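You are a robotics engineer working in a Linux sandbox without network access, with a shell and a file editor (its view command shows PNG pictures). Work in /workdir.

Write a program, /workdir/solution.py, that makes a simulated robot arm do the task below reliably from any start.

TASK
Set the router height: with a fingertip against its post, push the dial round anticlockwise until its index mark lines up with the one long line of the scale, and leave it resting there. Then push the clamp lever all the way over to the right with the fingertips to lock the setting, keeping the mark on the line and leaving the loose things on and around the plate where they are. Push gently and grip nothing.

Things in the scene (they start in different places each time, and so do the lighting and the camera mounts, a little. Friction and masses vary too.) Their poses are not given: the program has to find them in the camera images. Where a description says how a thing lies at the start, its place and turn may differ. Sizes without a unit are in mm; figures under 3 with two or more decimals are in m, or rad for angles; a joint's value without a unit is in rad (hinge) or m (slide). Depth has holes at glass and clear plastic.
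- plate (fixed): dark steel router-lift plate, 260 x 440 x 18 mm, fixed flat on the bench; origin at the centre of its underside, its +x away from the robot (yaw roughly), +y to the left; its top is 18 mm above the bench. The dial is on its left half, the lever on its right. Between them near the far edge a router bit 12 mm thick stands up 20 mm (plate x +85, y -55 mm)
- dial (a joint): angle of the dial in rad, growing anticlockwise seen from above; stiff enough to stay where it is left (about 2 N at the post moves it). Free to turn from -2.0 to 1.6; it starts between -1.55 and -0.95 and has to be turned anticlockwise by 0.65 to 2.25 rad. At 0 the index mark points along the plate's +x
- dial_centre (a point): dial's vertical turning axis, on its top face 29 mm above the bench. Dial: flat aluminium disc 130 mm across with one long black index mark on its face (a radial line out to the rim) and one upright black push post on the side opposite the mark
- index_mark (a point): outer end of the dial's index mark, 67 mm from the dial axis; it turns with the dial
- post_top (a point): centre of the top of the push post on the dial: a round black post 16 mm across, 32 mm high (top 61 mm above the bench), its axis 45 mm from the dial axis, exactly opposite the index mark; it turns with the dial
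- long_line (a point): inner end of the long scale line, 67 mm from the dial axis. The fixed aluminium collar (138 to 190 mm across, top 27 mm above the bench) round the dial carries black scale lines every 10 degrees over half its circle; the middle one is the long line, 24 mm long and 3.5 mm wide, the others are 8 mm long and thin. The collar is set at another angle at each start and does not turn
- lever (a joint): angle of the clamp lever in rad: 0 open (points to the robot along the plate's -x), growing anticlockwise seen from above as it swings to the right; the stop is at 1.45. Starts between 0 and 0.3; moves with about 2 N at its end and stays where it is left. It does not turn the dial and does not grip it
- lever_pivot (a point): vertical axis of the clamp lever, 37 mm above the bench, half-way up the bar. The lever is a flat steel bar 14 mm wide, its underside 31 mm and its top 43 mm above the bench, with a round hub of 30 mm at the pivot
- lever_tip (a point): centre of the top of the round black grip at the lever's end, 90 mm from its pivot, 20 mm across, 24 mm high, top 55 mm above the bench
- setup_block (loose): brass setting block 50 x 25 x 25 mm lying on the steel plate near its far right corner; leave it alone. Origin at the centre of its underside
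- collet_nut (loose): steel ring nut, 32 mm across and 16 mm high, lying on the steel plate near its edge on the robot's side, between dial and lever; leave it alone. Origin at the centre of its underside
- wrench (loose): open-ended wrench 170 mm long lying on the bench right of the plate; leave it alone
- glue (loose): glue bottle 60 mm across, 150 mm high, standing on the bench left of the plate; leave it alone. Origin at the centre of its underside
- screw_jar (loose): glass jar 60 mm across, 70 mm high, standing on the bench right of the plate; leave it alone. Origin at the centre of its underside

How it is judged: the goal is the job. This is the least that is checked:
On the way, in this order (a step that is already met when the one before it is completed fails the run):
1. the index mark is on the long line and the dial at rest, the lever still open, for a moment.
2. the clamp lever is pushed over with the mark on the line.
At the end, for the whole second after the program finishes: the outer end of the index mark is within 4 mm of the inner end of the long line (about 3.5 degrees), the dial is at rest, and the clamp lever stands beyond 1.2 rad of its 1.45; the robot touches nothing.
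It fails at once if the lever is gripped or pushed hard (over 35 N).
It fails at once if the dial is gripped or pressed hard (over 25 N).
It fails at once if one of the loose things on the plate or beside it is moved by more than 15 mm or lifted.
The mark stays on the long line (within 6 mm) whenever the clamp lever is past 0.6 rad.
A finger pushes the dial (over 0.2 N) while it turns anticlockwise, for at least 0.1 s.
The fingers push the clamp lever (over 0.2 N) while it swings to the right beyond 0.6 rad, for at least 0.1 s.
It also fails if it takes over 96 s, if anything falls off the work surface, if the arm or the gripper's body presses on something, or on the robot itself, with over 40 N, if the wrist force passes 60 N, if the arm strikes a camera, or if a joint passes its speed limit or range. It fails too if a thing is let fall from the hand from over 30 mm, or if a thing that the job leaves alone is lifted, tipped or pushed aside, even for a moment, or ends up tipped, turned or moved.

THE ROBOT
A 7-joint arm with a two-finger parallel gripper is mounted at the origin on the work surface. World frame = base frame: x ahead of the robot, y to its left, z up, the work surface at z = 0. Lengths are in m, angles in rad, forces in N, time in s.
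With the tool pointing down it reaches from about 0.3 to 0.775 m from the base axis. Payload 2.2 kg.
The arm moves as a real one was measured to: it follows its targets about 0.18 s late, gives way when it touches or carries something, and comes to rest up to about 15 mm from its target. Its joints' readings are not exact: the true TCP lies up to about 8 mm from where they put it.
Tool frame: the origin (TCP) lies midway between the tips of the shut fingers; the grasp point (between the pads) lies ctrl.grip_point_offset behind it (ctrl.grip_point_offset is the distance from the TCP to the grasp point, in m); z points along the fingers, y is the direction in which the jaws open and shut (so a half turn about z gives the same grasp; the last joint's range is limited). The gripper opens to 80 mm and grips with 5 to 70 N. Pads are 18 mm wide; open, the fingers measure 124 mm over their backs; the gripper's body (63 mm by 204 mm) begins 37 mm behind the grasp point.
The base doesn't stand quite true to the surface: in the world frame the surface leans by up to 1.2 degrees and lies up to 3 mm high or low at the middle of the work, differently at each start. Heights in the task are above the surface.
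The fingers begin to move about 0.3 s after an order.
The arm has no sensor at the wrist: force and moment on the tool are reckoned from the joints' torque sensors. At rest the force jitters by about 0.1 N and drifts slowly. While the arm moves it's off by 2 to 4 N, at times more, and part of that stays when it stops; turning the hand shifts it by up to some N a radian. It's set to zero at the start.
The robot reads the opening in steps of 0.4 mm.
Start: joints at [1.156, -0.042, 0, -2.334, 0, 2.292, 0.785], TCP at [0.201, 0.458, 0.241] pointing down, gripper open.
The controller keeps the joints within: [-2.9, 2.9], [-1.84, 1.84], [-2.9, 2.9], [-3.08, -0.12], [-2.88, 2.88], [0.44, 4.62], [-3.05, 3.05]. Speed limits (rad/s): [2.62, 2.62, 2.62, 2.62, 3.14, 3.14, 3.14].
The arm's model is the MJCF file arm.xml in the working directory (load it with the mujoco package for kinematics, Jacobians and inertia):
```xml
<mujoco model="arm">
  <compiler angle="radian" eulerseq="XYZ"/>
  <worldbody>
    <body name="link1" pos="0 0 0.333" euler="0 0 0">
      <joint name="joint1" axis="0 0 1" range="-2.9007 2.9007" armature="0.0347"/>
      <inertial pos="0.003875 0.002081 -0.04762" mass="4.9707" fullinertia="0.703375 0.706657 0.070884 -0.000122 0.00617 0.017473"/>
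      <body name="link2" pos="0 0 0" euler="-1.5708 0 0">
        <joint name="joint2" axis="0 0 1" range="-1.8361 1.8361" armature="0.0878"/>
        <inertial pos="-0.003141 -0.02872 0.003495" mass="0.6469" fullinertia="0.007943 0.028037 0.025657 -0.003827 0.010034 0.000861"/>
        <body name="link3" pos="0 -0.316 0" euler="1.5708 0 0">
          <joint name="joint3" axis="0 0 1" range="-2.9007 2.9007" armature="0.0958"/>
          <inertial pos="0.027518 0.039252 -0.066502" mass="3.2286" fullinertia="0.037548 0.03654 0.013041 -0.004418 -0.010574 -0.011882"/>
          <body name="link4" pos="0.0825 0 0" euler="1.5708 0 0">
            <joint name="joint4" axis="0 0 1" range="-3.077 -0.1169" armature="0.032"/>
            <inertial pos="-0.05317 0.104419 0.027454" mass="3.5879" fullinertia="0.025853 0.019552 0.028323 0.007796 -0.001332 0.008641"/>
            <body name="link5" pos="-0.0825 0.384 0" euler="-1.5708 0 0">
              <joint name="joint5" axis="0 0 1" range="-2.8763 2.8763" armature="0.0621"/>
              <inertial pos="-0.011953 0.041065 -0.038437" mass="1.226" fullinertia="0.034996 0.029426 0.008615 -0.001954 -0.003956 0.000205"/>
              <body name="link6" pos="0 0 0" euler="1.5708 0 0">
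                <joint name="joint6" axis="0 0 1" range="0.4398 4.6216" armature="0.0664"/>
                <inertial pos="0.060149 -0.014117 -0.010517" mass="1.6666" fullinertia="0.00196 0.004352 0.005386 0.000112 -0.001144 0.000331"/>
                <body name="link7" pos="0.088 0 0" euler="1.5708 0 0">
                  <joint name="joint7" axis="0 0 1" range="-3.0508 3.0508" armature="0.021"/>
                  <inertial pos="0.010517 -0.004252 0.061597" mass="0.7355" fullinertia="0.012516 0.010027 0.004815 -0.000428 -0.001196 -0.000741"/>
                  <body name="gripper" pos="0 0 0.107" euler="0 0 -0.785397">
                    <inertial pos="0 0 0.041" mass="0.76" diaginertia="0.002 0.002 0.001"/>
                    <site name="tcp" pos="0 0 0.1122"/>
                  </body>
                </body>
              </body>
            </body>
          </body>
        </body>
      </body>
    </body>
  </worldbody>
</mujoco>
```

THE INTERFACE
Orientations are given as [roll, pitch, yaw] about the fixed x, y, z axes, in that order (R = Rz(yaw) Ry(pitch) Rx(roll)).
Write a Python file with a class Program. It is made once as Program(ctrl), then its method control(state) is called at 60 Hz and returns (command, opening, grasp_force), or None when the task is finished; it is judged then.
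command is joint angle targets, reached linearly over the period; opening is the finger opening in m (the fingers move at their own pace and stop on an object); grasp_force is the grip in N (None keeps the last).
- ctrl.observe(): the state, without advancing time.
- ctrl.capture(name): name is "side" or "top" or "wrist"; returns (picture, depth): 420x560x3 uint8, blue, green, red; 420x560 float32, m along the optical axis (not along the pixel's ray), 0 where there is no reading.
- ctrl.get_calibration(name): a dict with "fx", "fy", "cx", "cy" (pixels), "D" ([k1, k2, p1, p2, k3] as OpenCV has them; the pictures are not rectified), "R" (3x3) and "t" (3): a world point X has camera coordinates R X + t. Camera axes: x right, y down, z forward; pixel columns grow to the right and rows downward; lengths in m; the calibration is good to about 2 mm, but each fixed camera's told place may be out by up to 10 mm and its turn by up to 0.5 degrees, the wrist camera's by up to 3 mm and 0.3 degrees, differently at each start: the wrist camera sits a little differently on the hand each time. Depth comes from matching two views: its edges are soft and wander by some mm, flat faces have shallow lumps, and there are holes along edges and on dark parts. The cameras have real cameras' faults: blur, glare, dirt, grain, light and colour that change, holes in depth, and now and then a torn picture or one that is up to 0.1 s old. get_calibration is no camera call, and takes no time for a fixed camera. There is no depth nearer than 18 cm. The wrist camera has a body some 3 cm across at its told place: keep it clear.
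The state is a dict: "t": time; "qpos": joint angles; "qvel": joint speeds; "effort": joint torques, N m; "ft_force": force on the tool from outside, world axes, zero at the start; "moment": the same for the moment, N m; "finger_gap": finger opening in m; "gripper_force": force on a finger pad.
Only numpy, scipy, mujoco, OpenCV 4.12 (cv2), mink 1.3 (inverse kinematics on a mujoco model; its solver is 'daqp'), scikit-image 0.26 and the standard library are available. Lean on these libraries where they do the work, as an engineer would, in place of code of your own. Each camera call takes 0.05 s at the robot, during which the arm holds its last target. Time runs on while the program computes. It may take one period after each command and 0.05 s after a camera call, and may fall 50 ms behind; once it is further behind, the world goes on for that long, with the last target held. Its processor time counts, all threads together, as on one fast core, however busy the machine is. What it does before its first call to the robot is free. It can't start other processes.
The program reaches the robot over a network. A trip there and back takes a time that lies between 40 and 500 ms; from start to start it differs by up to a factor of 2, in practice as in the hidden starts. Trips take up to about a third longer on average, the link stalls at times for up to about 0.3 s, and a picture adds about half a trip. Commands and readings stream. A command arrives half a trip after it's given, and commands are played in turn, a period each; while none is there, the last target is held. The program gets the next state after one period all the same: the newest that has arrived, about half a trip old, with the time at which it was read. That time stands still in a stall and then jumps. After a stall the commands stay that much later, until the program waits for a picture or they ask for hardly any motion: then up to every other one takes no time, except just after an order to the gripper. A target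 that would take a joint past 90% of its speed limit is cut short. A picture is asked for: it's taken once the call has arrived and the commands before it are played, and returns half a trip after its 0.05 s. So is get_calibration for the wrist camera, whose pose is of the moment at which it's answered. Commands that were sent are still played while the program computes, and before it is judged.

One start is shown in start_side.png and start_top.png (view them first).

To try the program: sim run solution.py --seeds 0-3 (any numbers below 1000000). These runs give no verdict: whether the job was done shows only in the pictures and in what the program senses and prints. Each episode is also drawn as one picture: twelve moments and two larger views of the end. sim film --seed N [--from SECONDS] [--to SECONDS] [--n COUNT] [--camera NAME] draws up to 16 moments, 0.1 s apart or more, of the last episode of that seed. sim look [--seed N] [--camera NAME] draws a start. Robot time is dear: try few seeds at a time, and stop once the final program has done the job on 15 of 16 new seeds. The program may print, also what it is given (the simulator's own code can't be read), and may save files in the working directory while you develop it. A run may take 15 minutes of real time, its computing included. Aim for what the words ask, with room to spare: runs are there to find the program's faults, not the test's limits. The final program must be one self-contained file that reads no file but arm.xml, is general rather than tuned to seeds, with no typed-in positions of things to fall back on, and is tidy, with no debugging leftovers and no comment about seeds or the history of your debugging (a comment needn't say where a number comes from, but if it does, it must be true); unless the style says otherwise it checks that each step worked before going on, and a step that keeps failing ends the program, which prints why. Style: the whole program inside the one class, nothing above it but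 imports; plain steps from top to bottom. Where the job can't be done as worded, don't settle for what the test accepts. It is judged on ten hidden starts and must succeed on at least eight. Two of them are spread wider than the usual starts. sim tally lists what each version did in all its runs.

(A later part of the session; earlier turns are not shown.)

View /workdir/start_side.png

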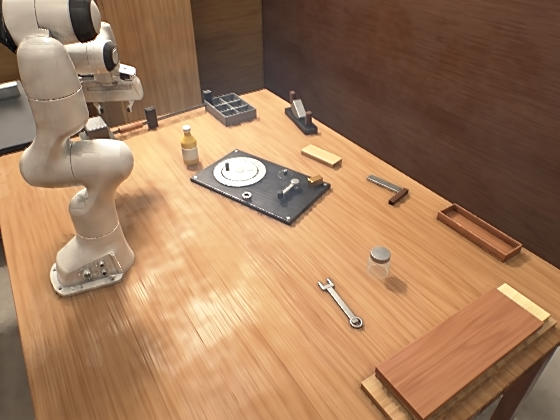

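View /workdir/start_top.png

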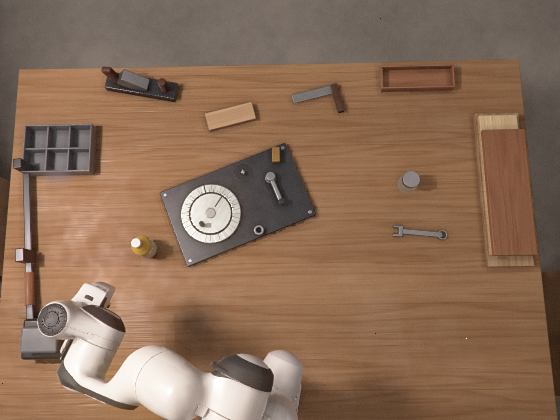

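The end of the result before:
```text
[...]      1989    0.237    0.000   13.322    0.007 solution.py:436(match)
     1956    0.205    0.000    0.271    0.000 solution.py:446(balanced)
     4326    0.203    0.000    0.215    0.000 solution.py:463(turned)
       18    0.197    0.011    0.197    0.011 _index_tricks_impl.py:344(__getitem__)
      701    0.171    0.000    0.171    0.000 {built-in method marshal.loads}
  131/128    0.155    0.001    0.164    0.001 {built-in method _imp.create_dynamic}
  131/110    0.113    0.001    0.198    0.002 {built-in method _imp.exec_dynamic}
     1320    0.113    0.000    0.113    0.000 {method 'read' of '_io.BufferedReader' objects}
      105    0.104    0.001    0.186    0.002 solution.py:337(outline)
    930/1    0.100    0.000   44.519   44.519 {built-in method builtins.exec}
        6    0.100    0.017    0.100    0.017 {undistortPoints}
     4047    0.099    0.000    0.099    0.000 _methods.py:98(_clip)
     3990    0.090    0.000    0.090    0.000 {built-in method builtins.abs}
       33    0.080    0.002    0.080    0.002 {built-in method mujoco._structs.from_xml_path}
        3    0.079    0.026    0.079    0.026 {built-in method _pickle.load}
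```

```bash
cd /workdir; cat > wrap.txt <<'E'

import pickle, time
Base=Program
class Program(Base):
    def __init__(s,c):
        super().__init__(c); s.log=[]; s.pics=[]
    def control(s,st):
        r=super().control(st)
        s.log.append((st['t'],s.pose.copy(),s.measured_pose(),s.trim.copy(),np.array(st['ft_force'])))
        if r is None: pickle.dump((s.log,s.pics,s.__dict__.get('plate_yaw'),s.__dict__.get('plate_centre'),s.__dict__.get('dial_guess')),open('/workdir/d/r_%d.pkl'%time.time_ns(),'wb'))
        return r
    def picture(s,n):
        v=super().picture(n); s.pics.append((s.state['t'],s.bench,{**v,'image':v['image'].astype('u1'),'shade':None})); return v
    def p(s,n,r):
        print('  %.1f'%s.state['t'],n,None if r is None else np.round(np.hstack(r),4)); return r
    def read_dial(s,v): return s.p('dial',super().read_dial(v))
    def read_lever(s,v): return s.p('lever',super().read_lever(v))
    def read_mark(s,c,e):
        r=super().read_mark(c,e); s.p('mark exp,seen',(e,r)); return r
E
cat solution.py wrap.txt > dev.py; sim run dev.py --seeds 0-1
```

```text
seed 0: ran (49.32 s, 3.37 s of it while the program computed)
  peaks (forces smoothed over 0.04 s; joint_speed as a share of its limit): {'wrist_N': 6.21, 'joint_speed': 0.46}
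  printed:
      4.6 dial [ 0.5456  0.0222 -1.2416  0.4114]
      5.4 dial [ 0.5456  0.0222 -1.2414  0.4118]
    Turning the dial by +1.653 rad.
      15.3 mark exp,seen [0.2616 0.3969]
      16.4 mark exp,seen [0.2763 0.3972]
      17.5 mark exp,seen [0.2906 0.4043]
      21.8 dial [0.5455 0.0222 0.393  0.4121]
      22.5 dial [0.5455 0.0222 0.3929 0.412 ]
    Mark set, -1.3 mm from the line.
      25.0 lever [ 0.5723 -0.2015  0.2672]
      25.5 lever [ 0.5722 -0.2016  0.2672]
    Pushing the lever from 0.30 rad.
      44.1 lever [ 0.5719 -0.2007  1.448 ]
      44.8 lever [ 0.572  -0.2009  1.448 ]
    Lever locked at 1.48 rad.
      47.0 dial [0.5454 0.0222 0.3929 0.4117]
      47.5 dial [0.5454 0.0222 0.3928 0.4117]
    Done: lever locked, mark -1.3 mm from the line.
seed 1: ran (44.13 s, 1.99 s of it while the program computed)
  peaks (forces smoothed over 0.04 s; joint_speed as a share of its limit): {'wrist_N': 6.51, 'joint_speed': 0.46}
  printed:
      2.8 dial [ 0.4756  0.25   -0.7621  0.5625]
      3.4 dial [ 0.4756  0.25   -0.7616  0.5633]
    Turning the dial by +1.325 rad.
      11.9 mark exp,seen [0.4129 0.4578]
      13.0 mark exp,seen [0.4918 0.5394]
      14.0 mark exp,seen [0.5153 0.5575]
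      18.0 dial [0.4753 0.2496 0.5457 0.5639]
      18.4 dial [0.4754 0.2497 0.5459 0.5636]
    Mark set, -1.2 mm from the line.
      20.4 lever [0.6023 0.0631 0.4684]
      20.8 lever [0.6025 0.063  0.4684]
    Pushing the lever from 0.03 rad.
      39.2 lever [0.601  0.064  1.9276]
      39.8 lever [0.602  0.0643 1.9084]
    Lever locked at 1.48 rad.
      41.9 dial [0.4755 0.2499 0.5454 0.5636]
      42.3 dial [0.4755 0.2499 0.5456 0.5639]
    Done: lever locked, mark -1.2 mm from the line.
seed 0 drawn, picture: /workdir/pics/film_11_0.png
seed 1 drawn, picture: /workdir/pics/film_11_1.png
2 run
```

```bash
cd /workdir; cat > c.py <<'E'
import glob,pickle,cv2,numpy as np,sys
np.set_printoptions(precision=1,suppress=True,linewidth=170,floatmode='fixed')
fs=sorted(glob.glob('d/r_*'))
rows=[]
for k in map(int,sys.argv[1:]):
  log,pics,*_=pickle.load(open(fs[k],'rb')); print(fs[k])
  for t,p,m,tr,f in log[::24]:
    if p[2]>.1: continue
    c,s=np.cos(p[3]),np.sin(p[3]); R=np.array([[c,s,0],[-s,c,0],[0,0,1]])
    print('%.1f z%.0f yaw %.2f'%(t,p[2]*1e3,p[3]),'err',R@(m-p)[:3]*1e3,'trim',R@tr*1e3,'F',R@f)
  low=[v['image'] for t,b,v in pics if (-v['R'].T@v['t'])[2]<.2]
  rows.append(np.hstack([low[0],low[-1],pics[-1][2]['image']]))
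cv2.imwrite('m.png',np.vstack(rows))
E
python c.py 0 1
```

View /workdir/m.png

```text
d/r_1799222769558438716.pkl
4.9 z83 yaw -0.75 err [ 2.1 -5.7 18.3] trim [0.1 8.1 1.4] F [-2.4 -1.2  1.7]
5.3 z82 yaw -0.76 err [ 0.1 -1.4 -1.3] trim [ 0.3 10.1  1.7] F [-4.2 -0.9  1.9]
5.7 z81 yaw -0.76 err [0.8 1.5 1.3] trim [-0.1  9.7  2.1] F [-4.4 -1.7  1.3]
6.1 z70 yaw -0.76 err [ 0.6  0.8 10.1] trim [-0.6  8.8  2.0] F [-4.6 -1.3  1.8]
6.5 z55 yaw -0.76 err [ 0.3 -0.5 11.9] trim [-1.0  8.7  2.0] F [-4.4 -0.4  2.1]
7.0 z47 yaw -0.76 err [-0.2 -1.3  5.5] trim [-1.0  9.5  1.9] F [-4.3  0.1  2.1]
7.3 z47 yaw -0.76 err [0.0 0.0 0.9] trim [-0.9 10.0  1.9] F [-3.9 -1.2  1.8]
7.8 z47 yaw -0.76 err [0.1 5.0 1.2] trim [-1.0  9.6  1.4] F [-4.0 -1.4  1.7]
8.1 z47 yaw -0.76 err [ 0.0 11.1  0.4] trim [-1.0  9.2  0.7] F [-3.9 -0.7  2.0]
8.6 z47 yaw -0.70 err [ 1.4 11.0 -2.2] trim [-0.3  6.8  1.5] F [-3.8  0.2  2.1]
8.9 z47 yaw -0.53 err [ 5.0 12.9 -6.0] trim [0.7 2.6 4.3] F [-3.9  0.9  1.9]
9.3 z47 yaw -0.37 err [ 6.7 14.5 -3.6] trim [ 1.0 -0.8  7.9] F [-3.0  4.1 -0.3]
9.8 z47 yaw -0.20 err [ 5.1 12.1 -1.8] trim [ 1.3 -2.9  9.8] F [-1.6  4.1 -0.1]
10.2 z47 yaw -0.04 err [ 4.4 11.0 -0.0] trim [ 1.9 -4.4 10.2] F [-2.0  4.2 -0.9]
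10.5 z47 yaw 0.13 err [ 3.9 10.3 -0.0] trim [ 2.3 -5.7 10.2] F [-2.2  5.2 -0.7]
10.9 z47 yaw 0.30 err [3.0 9.0 0.0] trim [ 2.5 -7.0 10.2] F [-2.0  5.3 -0.6]
11.3 z47 yaw 0.41 err [1.9 4.9 0.5] trim [ 2.5 -7.9 10.1] F [-2.1  4.4 -0.7]
11.8 z47 yaw 0.41 err [0.8 0.1 0.7] trim [ 2.5 -7.9  9.6] F [-1.9  3.5 -0.4]
12.4 z47 yaw 0.46 err [2.0 2.0 0.7] trim [ 1.5 -7.8  9.1] F [-2.2  3.2 -0.1]
12.8 z47 yaw 0.49 err [1.1 0.8 0.7] trim [ 0.8 -7.7  8.6] F [-2.2  4.2  1.4]
13.4 z47 yaw 0.51 err [1.2 0.7 0.7] trim [ 0.2 -7.5  8.1] F [-1.7  3.9  1.5]
13.8 z47 yaw 0.52 err [0.9 0.4 0.7] trim [-0.3 -7.3  7.6] F [-1.1  3.9  1.3]
14.4 z47 yaw 0.52 err [ 0.8 -4.5  0.7] trim [-0.8 -7.2  7.1] F [-1.0  3.9  1.3]
14.8 z47 yaw 0.52 err [  0.9 -10.2   0.6] trim [-1.4 -7.2  6.6] F [-0.2  1.4  0.3]
15.2 z47 yaw 0.52 err [ 0.3 -8.2  0.3] trim [-1.9 -4.8  6.3] F [-0.4  0.7  0.2]
15.6 z47 yaw 0.52 err [-0.1 -5.0  0.0] trim [-2.1 -0.0  6.2] F [-0.8 -0.6 -0.3]
16.0 z47 yaw 0.52 err [-0.2 -1.4  0.0] trim [-2.0  2.1  6.2] F [-1.6 -0.2 -0.1]
16.4 z67 yaw 0.52 err [ -0.0   0.1 -19.9] trim [-1.8  2.4  6.2] F [-2.0 -0.4 -0.5]
22.2 z95 yaw 0.46 err [23.7 -0.1 35.4] trim [ 2.3 -3.5  4.4] F [-0.5  0.8  0.8]
22.6 z81 yaw 0.47 err [ 4.8 -0.3  7.5] trim [ 0.9 -3.6  4.9] F [-0.6  1.2  1.8]
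23.0 z81 yaw 0.47 err [1.1 0.3 2.6] trim [ 1.0 -3.8  4.8] F [0.0 1.1 1.6]
23.4 z81 yaw 0.47 err [1.2 0.2 2.6] trim [ 0.2 -4.0  3.0] F [-0.0  1.0  1.6]
23.8 z81 yaw 0.47 err [0.6 0.0 2.1] trim [-0.6 -4.1  1.2] F [0.1 1.3 1.7]
24.2 z78 yaw 0.47 err [-0.3  0.1  3.8] trim [-0.6 -4.2  0.1] F [0.1 1.2 1.6]
24.6 z65 yaw 0.47 err [-0.5  0.2 10.8] trim [-0.3 -4.2 -0.0] F [-0.4  1.0  1.6]
25.0 z51 yaw 0.47 err [-2.0  0.7 10.3] trim [ 0.5 -4.6 -0.0] F [-0.3  1.0  1.5]
25.4 z46 yaw 0.47 err [-3.7  1.3  2.8] trim [ 2.7 -5.3  0.0] F [-0.1  1.0  1.8]
25.8 z46 yaw 0.47 err [-3.1  1.1  0.3] trim [ 5.5 -6.3  0.0] F [-0.3  1.3  1.3]
26.2 z46 yaw 0.47 err [-0.3  0.0  0.5] trim [ 6.5 -6.6 -0.3] F [-1.3  1.4  0.3]
26.6 z46 yaw 0.47 err [ 0.4  3.0 -0.2] trim [ 6.4 -6.6 -0.4] F [-1.2  1.4  0.6]
27.0 z46 yaw 0.47 err [ 0.4  5.1 -0.0] trim [ 6.0 -6.6 -0.3] F [-0.4  2.1 -0.3]
27.4 z46 yaw 0.50 err [ 1.3  5.3 -0.3] trim [ 5.5 -6.8 -0.2] F [-0.8  3.2  0.2]
27.8 z46 yaw 0.62 err [ 3.7 12.1 -0.2] trim [ 4.6 -7.9 -0.0] F [0.5 3.6 0.3]
28.2 z46 yaw 0.73 err [ 3.7 11.7 -0.3] trim [ 3.9 -8.5  0.1] F [ 1.2  3.2 -0.1]
28.6 z46 yaw 0.85 err [ 3.9 12.0 -0.4] trim [ 3.0 -8.9  0.4] F [0.0 2.5 0.1]
29.0 z46 yaw 0.97 err [ 3.5 11.3 -0.5] trim [ 2.0 -9.3  0.7] F [ 1.2  2.8 -0.5]
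29.4 z46 yaw 1.09 err [ 3.5 11.5 -0.6] trim [ 1.1 -9.6  1.0] F [ 1.1  3.1 -0.2]
29.8 z46 yaw 1.21 err [ 3.4 11.6 -0.6] trim [ 0.2 -9.9  1.4] F [ 0.7  2.9 -0.3]
30.2 z46 yaw 1.32 err [ 3.3 11.6 -0.7] trim [ -0.6 -10.1   1.9] F [ 0.6  3.1 -0.4]
30.6 z46 yaw 1.44 err [ 3.3 11.8 -0.7] trim [ -1.4 -10.1   2.3] F [ 2.0  2.1 -0.7]
31.0 z46 yaw 1.56 err [ 3.7 11.3 -0.3] trim [ -2.3 -10.0   2.7] F [ 1.3  1.4 -0.7]
31.4 z46 yaw 1.68 err [ 3.8 10.8 -0.0] trim [-3.5 -9.6  2.8] F [ 0.7  1.9 -0.8]
31.8 z46 yaw 1.76 err [ 2.7  7.8 -0.1] trim [-4.4 -9.2  2.9] F [ 1.5  2.5 -0.8]
32.2 z46 yaw 1.77 err [ 0.4  0.4 -0.2] trim [-4.5 -9.2  2.9] F [ 1.7  2.0 -0.6]
32.6 z46 yaw 1.79 err [ 0.6  0.9 -0.2] trim [-4.7 -9.1  2.9] F [ 1.9  2.2 -0.5]
33.0 z46 yaw 1.82 err [ 0.7  1.5 -0.3] trim [-5.0 -9.0  2.9] F [1.7 1.9 0.1]
33.4 z46 yaw 1.85 err [ 0.7  1.7 -0.3] trim [-5.3 -8.8  2.9] F [ 1.9  2.1 -0.0]
33.8 z46 yaw 1.88 err [ 0.6  2.0 -0.3] trim [-5.5 -8.6  2.9] F [ 2.8  1.9 -0.3]
34.2 z46 yaw 1.91 err [ 0.7  2.9 -0.3] trim [-5.8 -8.5  2.9] F [ 2.8  2.6 -0.1]
34.6 z46 yaw 1.94 err [ 1.2  5.6 -0.3] trim [-6.1 -8.3  2.9] F [2.3 4.4 1.0]
35.0 z46 yaw 1.97 err [ 1.6  7.4 -0.2] trim [-6.3 -8.6  2.9] F [2.7 5.5 1.3]
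35.4 z46 yaw 1.97 err [ 1.2 -2.4 -0.2] trim [ -7.1 -10.3   3.1] F [3.9 5.1 1.6]
35.8 z46 yaw 1.97 err [ 1.0 -3.0 -0.2] trim [ -7.9 -10.3   3.2] F [4.9 4.4 1.7]
36.2 z61 yaw 1.97 err [  0.9  -3.0 -15.5] trim [-8.5 -8.8  3.3] F [5.4 4.1 1.6]
d/r_1799222777862721756.pkl
7.1 z89 yaw -1.20 err [ 6.9 -7.8 25.2] trim [0.2 7.2 0.2] F [ 5.3 -1.1  0.6]
7.5 z86 yaw -1.24 err [-0.3 -3.3 -1.0] trim [ 0.3 10.2  0.5] F [ 7.1 -1.0 -0.0]
7.9 z86 yaw -1.24 err [ 0.4  1.6 -0.8] trim [ 0.3 10.5  1.8] F [ 6.4 -0.9 -1.3]
8.3 z80 yaw -1.24 err [0.6 2.0 5.8] trim [-0.1  9.1  1.9] F [ 6.3 -0.9 -1.1]
8.7 z65 yaw -1.24 err [ 0.3  0.5 14.1] trim [-0.4  8.1  1.9] F [ 6.4 -0.1  0.5]
9.1 z53 yaw -1.24 err [ 0.0 -0.8 12.5] trim [-0.5  8.3  1.8] F [ 6.5 -1.1  0.7]
9.4 z51 yaw -1.24 err [-0.2 -1.9  3.4] trim [-0.4  9.4  1.8] F [ 6.6 -1.1  0.8]
9.9 z51 yaw -1.24 err [ 0.1 -0.3  1.0] trim [-0.4 10.2  1.7] F [ 7.2 -1.8  0.4]
10.3 z51 yaw -1.24 err [0.3 6.5 1.0] trim [-0.6 10.0  0.8] F [ 7.2 -1.9  0.7]
10.7 z51 yaw -1.24 err [ 0.2 10.6 -0.1] trim [-0.7  9.7  0.7] F [ 7.1 -1.3  0.8]
11.1 z51 yaw -1.15 err [ 2.6 12.0 -2.3] trim [-0.0  6.3  1.7] F [ 7.2 -1.3  0.9]
11.5 z50 yaw -0.99 err [ 5.8 14.2 -5.6] trim [0.6 2.2 4.9] F [ 6.7 -0.2 -0.7]
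11.9 z50 yaw -0.83 err [ 6.5 14.1 -3.5] trim [ 0.6 -1.5  8.4] F [ 7.1  1.7 -2.9]
12.3 z50 yaw -0.67 err [ 4.7 11.5 -0.8] trim [ 0.8 -3.4 10.2] F [ 6.2  0.4 -2.6]
12.7 z50 yaw -0.51 err [ 4.2 10.9  0.8] trim [ 1.5 -4.8 10.2] F [ 5.5  1.2 -2.1]
13.1 z50 yaw -0.35 err [ 4.0 10.0  0.8] trim [ 1.8 -6.0  9.7] F [ 4.8  1.3 -1.1]
13.5 z50 yaw -0.19 err [3.8 8.9 0.8] trim [ 1.7 -7.0  9.3] F [ 1.8  0.9 -0.1]
13.9 z49 yaw -0.03 err [3.6 7.8 0.9] trim [ 1.2 -7.7  8.8] F [1.5 1.4 0.6]
14.3 z49 yaw 0.13 err [3.6 6.8 0.9] trim [ 0.3 -8.1  8.3] F [0.6 1.7 0.9]
14.7 z49 yaw 0.25 err [2.5 4.1 0.9] trim [-0.6 -8.1  7.7] F [0.7 1.4 0.3]
15.1 z49 yaw 0.26 err [ 0.5 -0.7  0.9] trim [-1.0 -7.8  7.0] F [0.6 0.9 0.9]
15.9 z49 yaw 0.27 err [ 0.7 -0.5  0.9] trim [-1.5 -7.2  6.4] F [0.3 0.5 1.5]
16.3 z49 yaw 0.28 err [ 0.5 -0.3  0.8] trim [-1.9 -7.0  5.8] F [0.3 0.6 2.1]
17.1 z49 yaw 0.29 err [0.8 0.3 0.8] trim [-2.4 -6.8  5.2] F [0.7 0.5 2.3]
17.4 z49 yaw 0.29 err [0.6 0.1 0.8] trim [-2.7 -6.6  4.6] F [0.6 0.5 2.6]
18.1 z49 yaw 0.29 err [ 0.6 -7.9  0.7] trim [-3.1 -6.6  4.1] F [1.2 0.4 2.2]
18.5 z49 yaw 0.29 err [-1.7 -8.9 -1.0] trim [-3.2 -6.6  3.9] F [ 1.8 -3.2  0.2]
18.9 z49 yaw 0.29 err [-2.3 -7.4 -1.6] trim [-1.7 -3.5  5.0] F [ 1.6 -3.4 -0.2]
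19.3 z49 yaw 0.29 err [-1.5 -3.9 -1.6] trim [-0.4  0.3  6.2] F [ 1.2 -3.6 -0.6]
19.7 z49 yaw 0.29 err [-0.8 -0.8 -1.5] trim [0.4 1.8 7.3] F [ 1.2 -3.5 -0.2]
20.1 z77 yaw 0.29 err [  0.8  -0.1 -26.4] trim [0.6 1.9 8.0] F [ 0.8 -2.3 -1.3]
27.3 z94 yaw 0.24 err [34.7 -6.4 47.6] trim [ 1.6 -4.4  5.0] F [ 3.1 -2.5 -0.1]
27.7 z82 yaw 0.27 err [17.0 -4.3 25.1] trim [ 0.2 -3.7  5.6] F [ 2.1 -1.9  0.1]
28.1 z82 yaw 0.27 err [ 1.0 -0.4  3.2] trim [ 0.3 -3.2  5.4] F [ 1.5 -2.1  0.4]
28.4 z82 yaw 0.27 err [ 1.1 -0.4  3.2] trim [-0.4 -2.9  3.2] F [ 1.2 -1.8  0.8]
28.9 z82 yaw 0.27 err [ 0.7 -0.1  2.7] trim [-1.1 -2.7  1.0] F [ 1.8 -1.8  0.7]
29.3 z82 yaw 0.27 err [-0.2  0.6  1.7] trim [-1.3 -2.8 -0.6] F [ 1.7 -2.4  0.3]
29.7 z82 yaw 0.27 err [-0.6  0.9  0.3] trim [-1.0 -3.3 -1.4] F [ 1.6 -2.1  0.4]
30.1 z74 yaw 0.27 err [-0.7  1.0  6.8] trim [-0.5 -4.0 -1.4] F [ 1.5 -2.0  0.6]
30.5 z60 yaw 0.27 err [-0.8  1.0 18.4] trim [ 0.0 -4.7 -1.4] F [ 1.8 -1.9  1.0]
30.9 z48 yaw 0.27 err [-1.8  1.7 15.8] trim [ 0.9 -5.6 -1.3] F [ 1.5 -2.2  2.0]
31.3 z47 yaw 0.27 err [-3.4  2.9  3.1] trim [ 2.8 -7.3 -1.3] F [ 2.4 -2.6  1.2]
31.7 z47 yaw 0.27 err [-2.7  2.1 -1.0] trim [ 5.3 -9.3 -0.9] F [ 1.5 -2.1  1.0]
32.1 z47 yaw 0.27 err [ 0.1 -0.2 -0.5] trim [  6.3 -10.1  -0.4] F [ 1.4 -1.7  0.4]
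32.5 z47 yaw 0.27 err [ 2.2 -1.8 -0.4] trim [ 5.4 -9.3 -0.1] F [ 0.9 -1.5  0.2]
32.9 z47 yaw 0.27 err [ 2.4  2.7 -0.3] trim [ 3.6 -8.6  0.1] F [ 0.9 -1.6  0.0]
33.3 z47 yaw 0.27 err [ 0.8  6.7 -0.2] trim [ 2.2 -8.6  0.3] F [ 2.1 -1.2 -0.1]
33.7 z47 yaw 0.32 err [0.8 6.5 0.1] trim [ 2.0 -8.8  0.3] F [ 3.0  0.3 -0.4]
34.1 z47 yaw 0.44 err [ 3.5 13.3  0.1] trim [ 1.4 -9.4  0.2] F [2.7 0.5 0.2]
34.4 z47 yaw 0.56 err [ 4.9 15.4 -0.0] trim [ 0.8 -9.8  0.2] F [2.2 0.0 0.0]
34.9 z47 yaw 0.68 err [ 3.9 12.7 -0.1] trim [ -0.1 -10.1   0.3] F [1.6 1.0 0.8]
35.3 z47 yaw 0.81 err [ 3.9 12.6 -0.2] trim [ -1.1 -10.1   0.4] F [ 1.0  1.9 -0.2]
35.7 z47 yaw 0.93 err [ 4.0 12.6 -0.2] trim [ -2.1 -10.1   0.5] F [ 0.4  1.6 -0.4]
36.1 z47 yaw 1.05 err [ 4.2 13.0 -0.3] trim [-3.1 -9.9  0.6] F [0.4 2.3 1.2]
36.5 z47 yaw 1.17 err [ 4.1 12.8 -0.4] trim [-4.1 -9.6  0.8] F [1.0 3.0 0.2]
36.9 z47 yaw 1.28 err [ 3.7 11.6 -0.4] trim [-4.9 -9.1  1.0] F [0.8 3.6 0.5]
37.3 z47 yaw 1.30 err [ 0.7  3.3 -0.4] trim [-5.0 -9.1  1.1] F [-0.3  3.1  0.7]
37.7 z47 yaw 1.31 err [-0.0  0.2 -0.4] trim [-5.1 -9.0  1.1] F [-0.6  3.0  0.9]
38.1 z47 yaw 1.34 err [ 0.4  1.8 -0.5] trim [-5.4 -8.8  1.1] F [-0.4  3.6  0.5]
38.5 z48 yaw 1.37 err [ 0.4  1.9 -0.5] trim [-5.7 -8.7  1.1] F [-0.6  2.6  0.6]
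38.8 z48 yaw 1.40 err [ 0.5  2.4 -0.5] trim [-5.9 -8.5  1.1] F [-0.1  3.0  0.1]
39.3 z48 yaw 1.43 err [ 0.5  2.6 -0.5] trim [-6.2 -8.3  1.1] F [1.2 3.3 0.3]
39.7 z48 yaw 1.46 err [ 0.9  5.0 -0.5] trim [-6.5 -8.1  1.1] F [1.5 5.4 1.4]
40.1 z48 yaw 1.49 err [ 1.2  7.0 -0.5] trim [-6.7 -8.2  1.1] F [2.0 7.0 1.4]
40.5 z48 yaw 1.49 err [ 0.8 -3.0 -0.4] trim [-7.2 -9.7  1.5] F [2.6 7.6 2.0]
40.9 z48 yaw 1.49 err [ 0.6 -3.6 -0.4] trim [-7.7 -9.7  1.8] F [4.4 6.3 1.8]
41.3 z63 yaw 1.49 err [  0.5  -3.6 -15.6] trim [-8.1 -7.9  2.1] F [4.4 6.1 1.5]
```

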